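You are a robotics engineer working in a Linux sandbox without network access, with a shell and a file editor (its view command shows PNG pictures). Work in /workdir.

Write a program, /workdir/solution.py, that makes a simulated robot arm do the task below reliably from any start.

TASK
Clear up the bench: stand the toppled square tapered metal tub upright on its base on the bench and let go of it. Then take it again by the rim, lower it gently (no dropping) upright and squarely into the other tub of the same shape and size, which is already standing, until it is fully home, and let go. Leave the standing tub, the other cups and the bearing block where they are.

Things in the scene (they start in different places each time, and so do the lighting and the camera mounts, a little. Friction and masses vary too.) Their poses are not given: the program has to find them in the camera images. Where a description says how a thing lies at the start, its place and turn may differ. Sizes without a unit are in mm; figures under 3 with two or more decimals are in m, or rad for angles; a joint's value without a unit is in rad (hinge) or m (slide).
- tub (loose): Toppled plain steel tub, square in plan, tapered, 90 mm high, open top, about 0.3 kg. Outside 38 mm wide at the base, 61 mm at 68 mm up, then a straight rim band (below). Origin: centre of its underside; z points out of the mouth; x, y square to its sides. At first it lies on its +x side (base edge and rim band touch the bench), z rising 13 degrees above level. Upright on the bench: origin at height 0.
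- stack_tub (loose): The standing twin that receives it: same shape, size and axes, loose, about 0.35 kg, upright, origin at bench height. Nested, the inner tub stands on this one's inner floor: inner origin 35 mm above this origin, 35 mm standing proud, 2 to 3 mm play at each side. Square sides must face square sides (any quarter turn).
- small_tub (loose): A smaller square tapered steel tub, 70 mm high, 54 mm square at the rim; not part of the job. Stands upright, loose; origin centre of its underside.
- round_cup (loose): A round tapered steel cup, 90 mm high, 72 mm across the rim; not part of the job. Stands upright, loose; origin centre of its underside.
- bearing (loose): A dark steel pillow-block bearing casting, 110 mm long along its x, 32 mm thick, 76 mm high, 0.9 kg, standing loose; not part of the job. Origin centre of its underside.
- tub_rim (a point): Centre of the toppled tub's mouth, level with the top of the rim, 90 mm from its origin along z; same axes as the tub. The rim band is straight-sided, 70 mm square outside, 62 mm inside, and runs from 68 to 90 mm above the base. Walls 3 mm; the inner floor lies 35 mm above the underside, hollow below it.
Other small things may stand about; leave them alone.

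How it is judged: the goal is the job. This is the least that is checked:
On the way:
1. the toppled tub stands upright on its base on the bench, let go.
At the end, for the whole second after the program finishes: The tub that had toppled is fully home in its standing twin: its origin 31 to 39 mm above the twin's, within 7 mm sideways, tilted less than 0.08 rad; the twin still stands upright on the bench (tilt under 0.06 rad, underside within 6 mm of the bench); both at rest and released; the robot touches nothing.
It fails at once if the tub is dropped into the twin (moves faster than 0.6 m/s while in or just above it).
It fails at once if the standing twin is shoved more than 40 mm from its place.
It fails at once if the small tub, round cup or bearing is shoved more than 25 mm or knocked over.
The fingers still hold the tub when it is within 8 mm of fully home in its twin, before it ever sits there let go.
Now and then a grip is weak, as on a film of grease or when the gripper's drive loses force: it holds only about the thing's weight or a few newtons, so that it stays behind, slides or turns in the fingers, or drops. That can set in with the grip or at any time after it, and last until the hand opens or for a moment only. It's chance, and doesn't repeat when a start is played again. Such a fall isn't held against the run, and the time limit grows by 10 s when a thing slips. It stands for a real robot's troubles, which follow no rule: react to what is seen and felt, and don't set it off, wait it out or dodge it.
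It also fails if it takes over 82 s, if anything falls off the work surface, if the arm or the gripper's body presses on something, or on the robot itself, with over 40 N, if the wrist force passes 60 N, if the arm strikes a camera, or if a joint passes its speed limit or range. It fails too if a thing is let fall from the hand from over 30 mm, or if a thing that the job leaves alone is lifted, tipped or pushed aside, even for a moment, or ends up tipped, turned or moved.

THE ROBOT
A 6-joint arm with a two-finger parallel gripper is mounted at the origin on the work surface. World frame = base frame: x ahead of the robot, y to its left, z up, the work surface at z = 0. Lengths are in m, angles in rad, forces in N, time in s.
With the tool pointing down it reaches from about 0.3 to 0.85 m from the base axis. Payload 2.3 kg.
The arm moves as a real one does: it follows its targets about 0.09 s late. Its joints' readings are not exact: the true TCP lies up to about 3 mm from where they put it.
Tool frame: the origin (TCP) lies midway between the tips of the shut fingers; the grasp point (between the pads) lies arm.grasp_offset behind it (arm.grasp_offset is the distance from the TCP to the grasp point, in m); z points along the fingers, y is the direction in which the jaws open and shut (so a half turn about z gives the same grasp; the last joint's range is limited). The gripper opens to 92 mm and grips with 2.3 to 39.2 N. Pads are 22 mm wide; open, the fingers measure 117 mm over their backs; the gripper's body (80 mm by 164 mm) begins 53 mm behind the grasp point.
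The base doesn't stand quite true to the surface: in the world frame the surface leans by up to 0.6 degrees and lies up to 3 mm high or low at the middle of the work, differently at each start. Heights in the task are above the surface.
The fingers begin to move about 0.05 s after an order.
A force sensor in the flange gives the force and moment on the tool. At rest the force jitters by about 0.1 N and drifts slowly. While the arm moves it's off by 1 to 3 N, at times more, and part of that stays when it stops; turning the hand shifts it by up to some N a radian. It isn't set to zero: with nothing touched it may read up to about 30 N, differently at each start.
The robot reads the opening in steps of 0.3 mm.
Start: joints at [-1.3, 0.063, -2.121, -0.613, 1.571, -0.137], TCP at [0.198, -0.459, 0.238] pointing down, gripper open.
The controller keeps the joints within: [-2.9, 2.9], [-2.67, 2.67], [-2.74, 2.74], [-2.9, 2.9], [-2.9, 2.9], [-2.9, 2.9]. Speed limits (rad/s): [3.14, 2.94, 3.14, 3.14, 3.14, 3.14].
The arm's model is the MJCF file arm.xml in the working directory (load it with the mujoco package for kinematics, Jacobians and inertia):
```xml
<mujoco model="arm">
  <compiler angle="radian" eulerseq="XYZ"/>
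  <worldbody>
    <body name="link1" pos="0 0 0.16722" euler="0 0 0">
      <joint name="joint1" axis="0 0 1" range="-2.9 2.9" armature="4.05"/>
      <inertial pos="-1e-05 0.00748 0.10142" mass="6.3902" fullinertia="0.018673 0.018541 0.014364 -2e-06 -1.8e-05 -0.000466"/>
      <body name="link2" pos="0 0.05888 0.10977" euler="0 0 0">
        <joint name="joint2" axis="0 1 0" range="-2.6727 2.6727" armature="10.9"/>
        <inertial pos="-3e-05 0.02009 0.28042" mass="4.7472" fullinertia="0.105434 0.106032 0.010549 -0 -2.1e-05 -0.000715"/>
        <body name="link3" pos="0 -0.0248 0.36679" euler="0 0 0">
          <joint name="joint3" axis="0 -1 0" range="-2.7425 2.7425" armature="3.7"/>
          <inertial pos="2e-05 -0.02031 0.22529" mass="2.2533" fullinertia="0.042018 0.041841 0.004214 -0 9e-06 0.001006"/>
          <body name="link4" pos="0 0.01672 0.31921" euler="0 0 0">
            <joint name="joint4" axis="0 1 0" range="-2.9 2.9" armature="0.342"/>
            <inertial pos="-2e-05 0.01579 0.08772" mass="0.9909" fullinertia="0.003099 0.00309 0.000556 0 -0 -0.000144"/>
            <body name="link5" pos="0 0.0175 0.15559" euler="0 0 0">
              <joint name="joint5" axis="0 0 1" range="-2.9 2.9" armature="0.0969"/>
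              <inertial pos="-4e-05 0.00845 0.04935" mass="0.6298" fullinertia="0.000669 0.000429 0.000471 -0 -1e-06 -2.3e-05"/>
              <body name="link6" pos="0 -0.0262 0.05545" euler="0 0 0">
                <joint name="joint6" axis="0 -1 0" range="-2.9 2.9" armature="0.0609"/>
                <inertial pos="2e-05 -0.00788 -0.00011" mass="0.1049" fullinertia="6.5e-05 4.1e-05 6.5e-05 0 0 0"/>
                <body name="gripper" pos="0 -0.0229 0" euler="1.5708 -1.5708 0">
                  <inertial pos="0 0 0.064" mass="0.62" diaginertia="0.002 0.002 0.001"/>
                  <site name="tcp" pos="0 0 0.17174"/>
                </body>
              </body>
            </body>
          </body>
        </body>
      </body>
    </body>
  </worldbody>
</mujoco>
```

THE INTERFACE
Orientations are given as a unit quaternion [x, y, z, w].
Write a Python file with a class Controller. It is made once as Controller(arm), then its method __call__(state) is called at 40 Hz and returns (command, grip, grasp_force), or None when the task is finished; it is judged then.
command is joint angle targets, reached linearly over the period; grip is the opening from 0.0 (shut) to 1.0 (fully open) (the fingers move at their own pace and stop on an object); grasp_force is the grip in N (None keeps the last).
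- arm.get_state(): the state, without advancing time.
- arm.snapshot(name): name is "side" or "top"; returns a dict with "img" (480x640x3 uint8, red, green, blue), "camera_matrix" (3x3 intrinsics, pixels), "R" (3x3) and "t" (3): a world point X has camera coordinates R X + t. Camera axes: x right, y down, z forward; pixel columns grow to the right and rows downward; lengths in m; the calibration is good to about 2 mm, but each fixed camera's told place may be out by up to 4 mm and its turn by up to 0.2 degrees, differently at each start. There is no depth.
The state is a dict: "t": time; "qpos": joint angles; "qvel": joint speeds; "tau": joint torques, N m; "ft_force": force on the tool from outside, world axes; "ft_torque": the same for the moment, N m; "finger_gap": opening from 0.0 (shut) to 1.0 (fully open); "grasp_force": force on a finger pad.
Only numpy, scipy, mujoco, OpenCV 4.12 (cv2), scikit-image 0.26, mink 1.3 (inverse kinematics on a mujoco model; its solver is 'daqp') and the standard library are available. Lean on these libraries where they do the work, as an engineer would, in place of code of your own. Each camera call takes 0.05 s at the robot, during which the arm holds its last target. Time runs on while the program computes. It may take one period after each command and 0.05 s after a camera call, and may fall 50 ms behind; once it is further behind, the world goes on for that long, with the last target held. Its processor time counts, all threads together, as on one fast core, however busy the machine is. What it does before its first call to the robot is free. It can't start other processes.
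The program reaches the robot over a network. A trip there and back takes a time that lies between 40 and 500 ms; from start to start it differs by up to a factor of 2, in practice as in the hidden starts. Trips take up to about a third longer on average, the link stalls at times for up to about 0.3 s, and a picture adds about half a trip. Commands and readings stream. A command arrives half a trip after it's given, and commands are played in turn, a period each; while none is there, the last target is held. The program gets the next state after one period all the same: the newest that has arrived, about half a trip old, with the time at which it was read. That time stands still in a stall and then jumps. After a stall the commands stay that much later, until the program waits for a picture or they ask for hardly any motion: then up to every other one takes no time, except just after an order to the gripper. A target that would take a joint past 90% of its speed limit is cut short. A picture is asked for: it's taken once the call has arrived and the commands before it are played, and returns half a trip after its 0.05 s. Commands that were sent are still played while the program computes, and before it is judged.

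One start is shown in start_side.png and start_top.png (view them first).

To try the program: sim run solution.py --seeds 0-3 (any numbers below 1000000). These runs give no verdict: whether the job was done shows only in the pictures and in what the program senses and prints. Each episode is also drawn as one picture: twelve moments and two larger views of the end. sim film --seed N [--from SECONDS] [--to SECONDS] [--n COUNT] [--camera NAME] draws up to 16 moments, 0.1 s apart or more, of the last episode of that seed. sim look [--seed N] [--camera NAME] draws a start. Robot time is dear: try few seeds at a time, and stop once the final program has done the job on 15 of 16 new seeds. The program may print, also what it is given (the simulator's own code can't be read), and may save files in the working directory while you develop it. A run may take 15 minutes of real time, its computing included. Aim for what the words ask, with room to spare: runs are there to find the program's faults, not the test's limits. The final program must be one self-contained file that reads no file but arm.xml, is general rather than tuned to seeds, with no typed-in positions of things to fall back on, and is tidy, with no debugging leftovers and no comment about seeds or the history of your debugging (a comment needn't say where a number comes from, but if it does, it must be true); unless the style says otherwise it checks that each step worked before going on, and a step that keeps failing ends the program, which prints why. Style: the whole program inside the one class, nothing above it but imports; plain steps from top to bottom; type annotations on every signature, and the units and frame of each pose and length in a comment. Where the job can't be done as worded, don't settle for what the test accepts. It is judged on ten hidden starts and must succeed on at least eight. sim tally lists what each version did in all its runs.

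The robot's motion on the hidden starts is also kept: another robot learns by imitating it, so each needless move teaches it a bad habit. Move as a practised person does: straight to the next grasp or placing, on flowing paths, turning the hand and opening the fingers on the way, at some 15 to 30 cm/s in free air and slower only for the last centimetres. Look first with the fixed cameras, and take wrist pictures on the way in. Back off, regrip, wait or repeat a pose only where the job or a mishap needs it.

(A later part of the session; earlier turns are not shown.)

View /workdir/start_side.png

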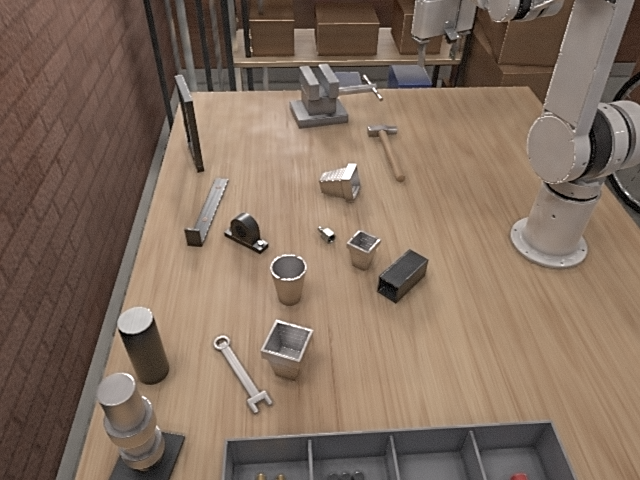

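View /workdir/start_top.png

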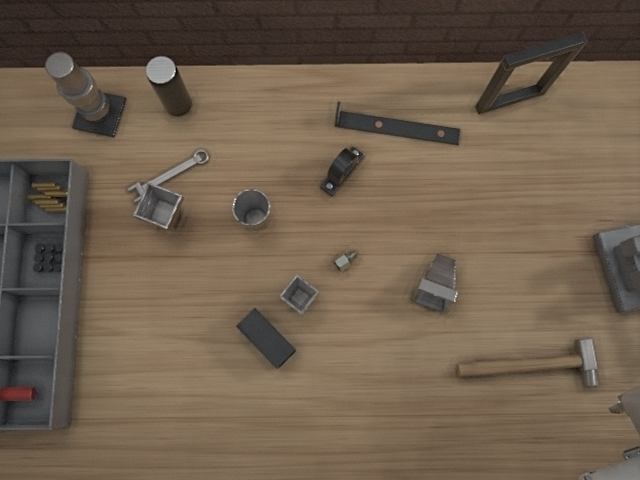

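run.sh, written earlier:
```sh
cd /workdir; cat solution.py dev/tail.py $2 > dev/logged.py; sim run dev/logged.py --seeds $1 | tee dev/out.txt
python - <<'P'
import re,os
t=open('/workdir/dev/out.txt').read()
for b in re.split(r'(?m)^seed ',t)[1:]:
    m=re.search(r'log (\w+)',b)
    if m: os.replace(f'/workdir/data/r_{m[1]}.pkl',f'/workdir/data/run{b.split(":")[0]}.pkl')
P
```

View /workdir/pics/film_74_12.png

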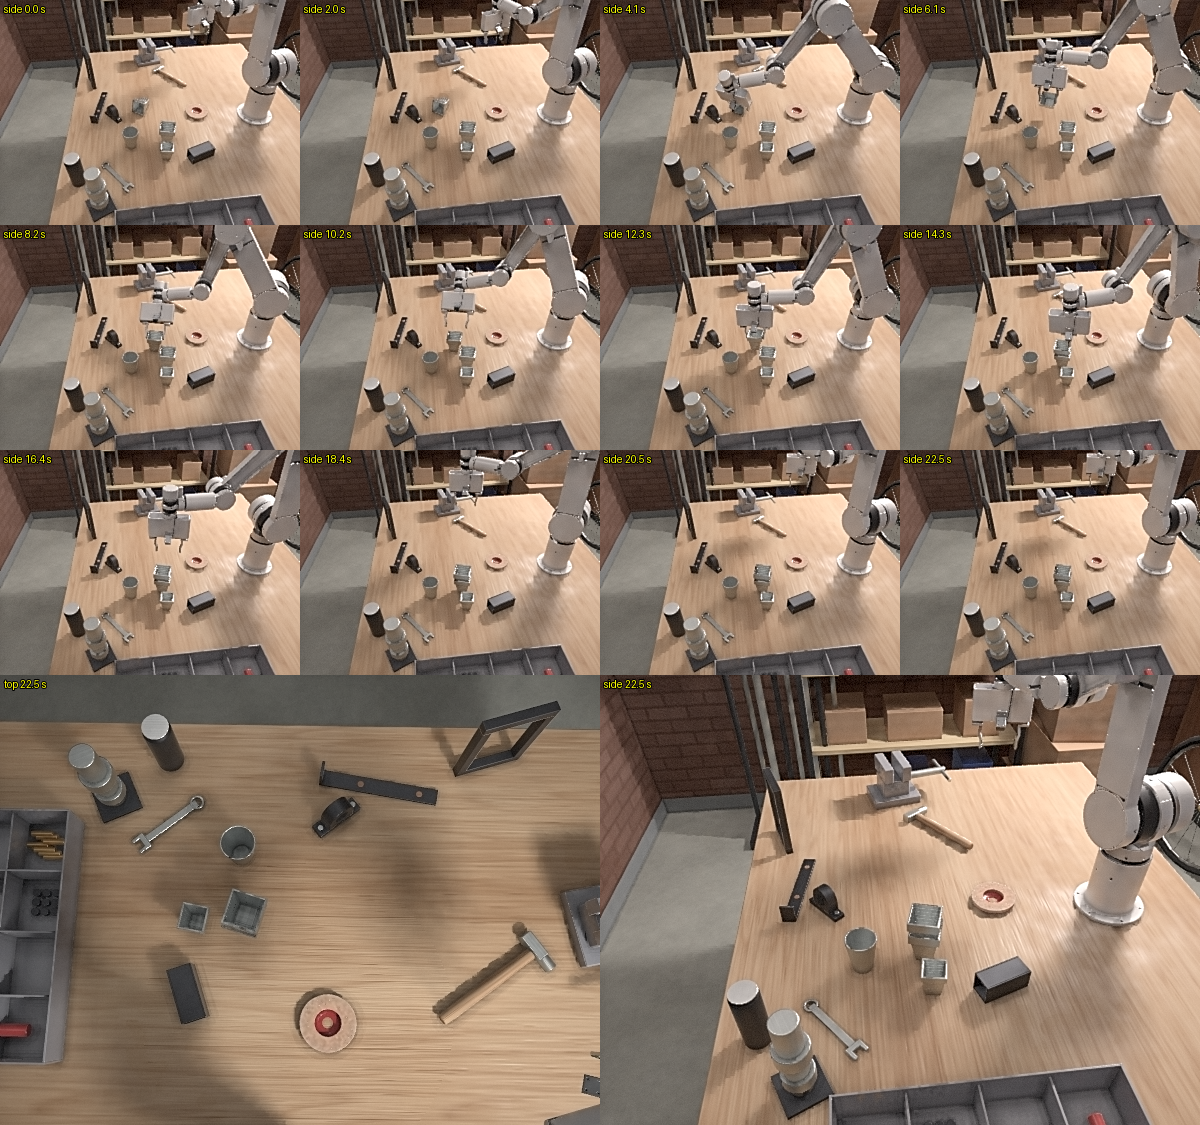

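```bash
cd /workdir && cat -n solution.py | sed -n 800,880p; cat dev/ed1.py | head -30; cat dev/tail.py; cat dev/n.py; cat dev/run.sh; cat dev/fD.py; sim tally | tail -30
```

```text
   800	        return np.array(points), np.array(directions), np.array(weights)
   801	
   802	    def tub_faces(self) -> tuple[np.ndarray, np.ndarray]:
   803	        """Points on the tub's mouth and sides (m, tub axes, from the centre of the rim band) and their normals."""
   804	        points = [[x, y, 0.011] for x, y in itertools.product(np.linspace(-0.027, 0.027, 4), repeat=2)]
   805	        normals = [[0.0, 0.0, 1.0]] * len(points)
   806	        stations = [(0.035, 0.0, 0.0), (0.028, -0.025, -0.17), (0.024, -0.047, -0.17), (0.021, -0.07, -0.17)]
   807	        for (half_width, z, slope), across, quarter in itertools.product(stations, (-0.7, 0, 0.7), range(4)):
   808	            turn = self.rotation(np.array([0, 0, 0, quarter * np.pi / 2, 0]))
   809	            points.append(turn @ [half_width, across * half_width, z])
   810	            normals.append(turn @ [np.sqrt(1 - slope ** 2), 0, slope])
   811	        return np.array(points), np.array(normals)
   812	
   813	    def hand_outline(self) -> np.ndarray:
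   814	        """Points on the open hand (m, from the grasp point; y along the jaws, z back toward the wrist)."""
   815	        fingers = itertools.product((-0.011, 0.011), (-0.0585, 0.0585), (-0.0115, 0.01, 0.03))
   816	        underside = itertools.product(np.linspace(-0.04, 0.04, 4), np.linspace(-0.082, 0.082, 9), (0.053,))
   817	        flanks = itertools.product((-0.04, 0.04), np.linspace(-0.082, 0.082, 7), (0.08, 0.12, 0.16))
   818	        bracket = itertools.product((-0.058, 0.058), (-0.016, 0.016), (0.058, 0.085))  # on either side, for either grip
   819	        return np.array([*fingers, *underside, *flanks, *bracket])
   820	
   821	    def set_scene(self, joints: np.ndarray, tub: np.ndarray | None = None) -> None:
   822	        self.scene.qpos[:] = joints
   823	        if tub is not None:
   824	            self.scene.mocap_pos[0] = tub[:3]
   825	            mujoco.mju_mat2Quat(self.scene.mocap_quat[0], self.rotation(tub).ravel())
   826	        mujoco.mj_kinematics(self.model, self.scene)
   827	
   828	    def hand_pose(self, joints: np.ndarray) -> np.ndarray:
   829	        """Pose of the hand at these joint angles."""
   830	        self.set_scene(joints)
   831	        tcp = self.scene.site("tcp")
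   832	        axes = tcp.xmat.reshape(3, 3)
   833	        grasp_point = tcp.xpos - self.arm.grasp_offset * axes[:, 2]
   834	        return np.r_[grasp_point, np.arctan2(axes[0, 1], -axes[1, 1]), np.arcsin(-axes[2, 0])]
   835	
   836	    def solve_joints(self, pose: np.ndarray, seed: np.ndarray, iterations: int) -> np.ndarray:
   837	        """Joint angles near the seed that put the hand at a pose."""
   838	        axes = self.rotation(pose) * [1, -1, -1]
   839	        self.tcp_task.set_target(mink.SE3.from_rotation_and_translation(
   840	            mink.SO3.from_matrix(axes), pose[:3] + self.arm.grasp_offset * axes[:, 2]))
   841	        self.configuration.update(seed)
   842	        for _ in range(iterations):
   843	            self.configuration.integrate_inplace(mink.solve_ik(self.configuration, [self.tcp_task], 1.0, "daqp", 1e-6), 1.0)
   844	        return self.configuration.q.copy()
   845	
   846	    def reachable(self, pose: np.ndarray) -> np.ndarray | None:
   847	        """Elbow-up joint angles for a hand pose, or None if it is out of reach or near a joint's limit."""
   848	        bearing = np.arctan2(pose[1], pose[0])
   849	        seed = np.array([bearing - 0.1, 0.4, -1.9, -0.75, np.pi / 2, np.clip(bearing - pose[3], -2.7, 2.7)])
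   850	        joints = self.solve_joints(pose, seed, 6)
   851	        reached = np.linalg.norm(self.tcp_task.compute_error(self.configuration)) < 0.002
   852	        return joints if reached and (np.abs(joints) < self.model.jnt_range[:, 1] - 0.06).all() else None
   853	
   854	    def rotation(self, poses: np.ndarray) -> np.ndarray:
   855	        """Rotation matrices of one or many poses."""
   856	        cy, sy, cl, sl = np.cos(poses[..., 3]), np.sin(poses[..., 3]), np.cos(poses[..., 4]), np.sin(poses[..., 4])
   857	        return np.stack([cy * cl, -sy, cy * sl, sy * cl, cy, sy * sl, -sl, 0 * cl, cl], axis=-1).reshape(*cy.shape, 3, 3)
   858	
   859	    def to_world(self, points: np.ndarray, poses: np.ndarray) -> np.ndarray:
   860	        """World places of points given in the frame of one or many poses."""
   861	        return points @ np.swapaxes(self.rotation(poses), -1, -2) + poses[..., None, :3]
   862	
   863	    def raised(self, pose: np.ndarray, rise: float) -> np.ndarray:
   864	        return pose + [0, 0, rise, 0, 0]
   865	
   866	    def backed_off(self, pose: np.ndarray) -> np.ndarray:
   867	        return pose + np.r_[self.BACK_OFF * self.rotation(pose)[:, 2], 0, 0]
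   868	
   869	    def quarter_turn_error(self, angle: float) -> float:
   870	        """An angle less the nearest whole number of quarter turns."""
   871	        return (angle + np.pi / 4) % (np.pi / 2) - np.pi / 4
   872	
   873	    def first(self, option: tuple) -> float:
   874	        return option[0]
import re
s=open('solution.py').read()
def rep(a,b):
    global s
    assert s.count(a)==1,(s.count(a),a)
    s=s.replace(a,b)
def repf(name,new):
    global s
    m=re.search(r'    def '+name+r'\(.*?(?=\n    def |\n    # -----|\Z)',s,re.S); assert m,name
    s=s[:m.start()]+new.strip('\n')+'\n'+s[m.end():]


import pickle, hashlib, time
np.set_printoptions(precision=4, suppress=True, linewidth=200)
Base = Controller
class Spy:
    def __init__(s, arm, log): s.a, s.log, s.grasp_offset = arm, log, arm.grasp_offset
    def get_state(s): return s.a.get_state()
    def snapshot(s, n):
        r = s.a.snapshot(n); s.log['shots'].append((n, r, s.a.get_state(), len(s.log['rows']))); return r
class Controller(Base):
    def __init__(self, arm):
        self.log = dict(shots=[], rows=[], notes=[])
        super().__init__(Spy(arm, self.log))
    def __call__(self, state):
        t0 = time.process_time()
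        try:
            out = super().__call__(state)
        except Exception:
            import traceback; traceback.print_exc(); out = None
        self.log['rows'].append((state, out, self.pose.copy(), time.process_time() - t0))
        if out is None:
            name = hashlib.md5(self.log['shots'][0][1]['R'].tobytes()).hexdigest()[:6]
            self.log['attrs'] = {k: v for k, v in vars(self).items() if k in ('twin', 'camera_shift', 'hand_shift')}
            pickle.dump(self.log, open(f'/workdir/data/r_{name}.pkl', 'wb')); print('log', name)
        return out
    def note(self, *a): print('%.1f' % self.state['t'], *a)
    def likeness(self, tub, lw):
        r = super().likeness(tub, lw)
        if lw < .015 or tub[4] == 0: self.note('like', tub, round(r, 2))
        return r
    def plan_standing(self, tub):
        p = super().plan_standing(tub); self.note('plan %.1f' % p.cost, p.pick, p.place); return p
    def plan_nesting(self, tub):
        g, h = super().plan_nesting(tub); self.h = h; self.note('nest', g, h, 'shift', self.hand_shift[:2]); return g, h
    def fit_nested(self):
        t, m = super().fit_nested(); self.note('nested', (t - self.twin) * 1e3, round(m, 2)); return t, m
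    def let_go(self):
        self.note('release z %.1f' % (self.pose[2] * 1e3)); yield from super().let_go()
import sys; sys.path.insert(0,'dev'); from off import *
for i in range(12):
    d=pickle.load(open(f'data/s{i}.pkl','rb')); c=Controller(Arm(d)); c.state=d['state']; c.pose=c.hand_pose(c.state['qpos']); tub=c.survey()
    up=max(c.likeness(np.r_[tub[:2]+o,.079,y,0],.02) for y in (tub[3],tub[3]+.5) for o in (0,-.025*c.rotation(tub)[:2,2]))
    print(i,'twin %.2f lying %.2f upright-on-lying %.2f nested-on-empty %.2f'%(c.likeness(c.twin,.008),c.likeness(tub,.008),up,c.likeness(c.raised(c.twin,.035),.008)), c.fit_nested()[0][2].round(3), c.find_tub()-tub, np.array([c.likeness(tub-[0,0,0,0,l],.02) for l in .14*np.arange(-2,12)]).round(2))
cd /workdir; cat solution.py dev/tail.py $2 > dev/logged.py; sim run dev/logged.py --seeds $1 | tee dev/out.txt
python - <<'P'
import re,os
t=open('/workdir/dev/out.txt').read()
for b in re.split(r'(?m)^seed ',t)[1:]:
    m=re.search(r'log (\w+)',b)
    if m: os.replace(f'/workdir/data/r_{m[1]}.pkl',f'/workdir/data/run{b.split(":")[0]}.pkl')
P
Inner = Controller
class Controller(Inner):
    grips = 0; n = 0; was = False
    def __call__(self, state):
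        out = super().__call__(state)
        if self.holding and not self.was: self.grips += 1; self.n = 0
        self.was = self.holding; self.n += 1
        if out is not None and self.holding and self.grips == 2 and (self.n > 40 and np.linalg.norm((self.pose-self.h)[:2]) < 3e-3 and 0.163 < self.pose[2] < 0.18): out = (out[0], 0.79, 2.3)
        return out
versions 1-5: 24 runs
version 6, dev/logged.py: 1 runs, on seeds 9; peak wrist force 12 N, highest fall 0 mm, largest shift of a thing to be left alone 0 mm
version 7, dev/logged.py: 1 runs, on seeds 10; peak wrist force 11 N, highest fall 46 mm, largest shift of a thing to be left alone 0 mm
version 8, dev/logged.py: 1 runs, on seeds 9; peak wrist force 15 N, highest fall 0 mm, largest shift of a thing to be left alone 0 mm
version 9, dev/logged.py: 1 runs, on seeds 11; peak wrist force 61 N, highest fall 70 mm, largest shift of a thing to be left alone 24 mm
version 10, dev/logged.py: 1 runs, on seeds 12; peak wrist force 56 N, highest fall 44 mm, largest shift of a thing to be left alone 2 mm
version 11, dev/logged.py: 1 runs, on seeds 13; peak wrist force 14 N, highest fall 0 mm, largest shift of a thing to be left alone 0 mm
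version 12, dev/grab.py: 36 runs, on seeds 12-47; peak wrist force 0 N, highest fall 0 mm, largest shift of a thing to be left alone 0 mm
version 13, dev/logged.py: 4 runs, on seeds 29,36,42,47; peak wrist force 24 N, highest fall 0 mm, largest shift of a thing to be left alone 0 mm
version 14, dev/logged.py: 1 runs, on seeds 9; peak wrist force 12 N, highest fall 0 mm, largest shift of a thing to be left alone 3 mm
version 15, dev/logged.py: 1 runs, on seeds 12; peak wrist force 16 N, highest fall 45 mm, largest shift of a thing to be left alone 2 mm
version 16, dev/logged.py: 1 runs, on seeds 14; peak wrist force 14 N, highest fall 10 mm, largest shift of a thing to be left alone 9 mm
version 17, dev/logged.py: 1 runs, on seeds 12; peak wrist force 26 N, highest fall 49 mm, largest shift of a thing to be left alone 22 mm
The program as it stands hasn't run.
```

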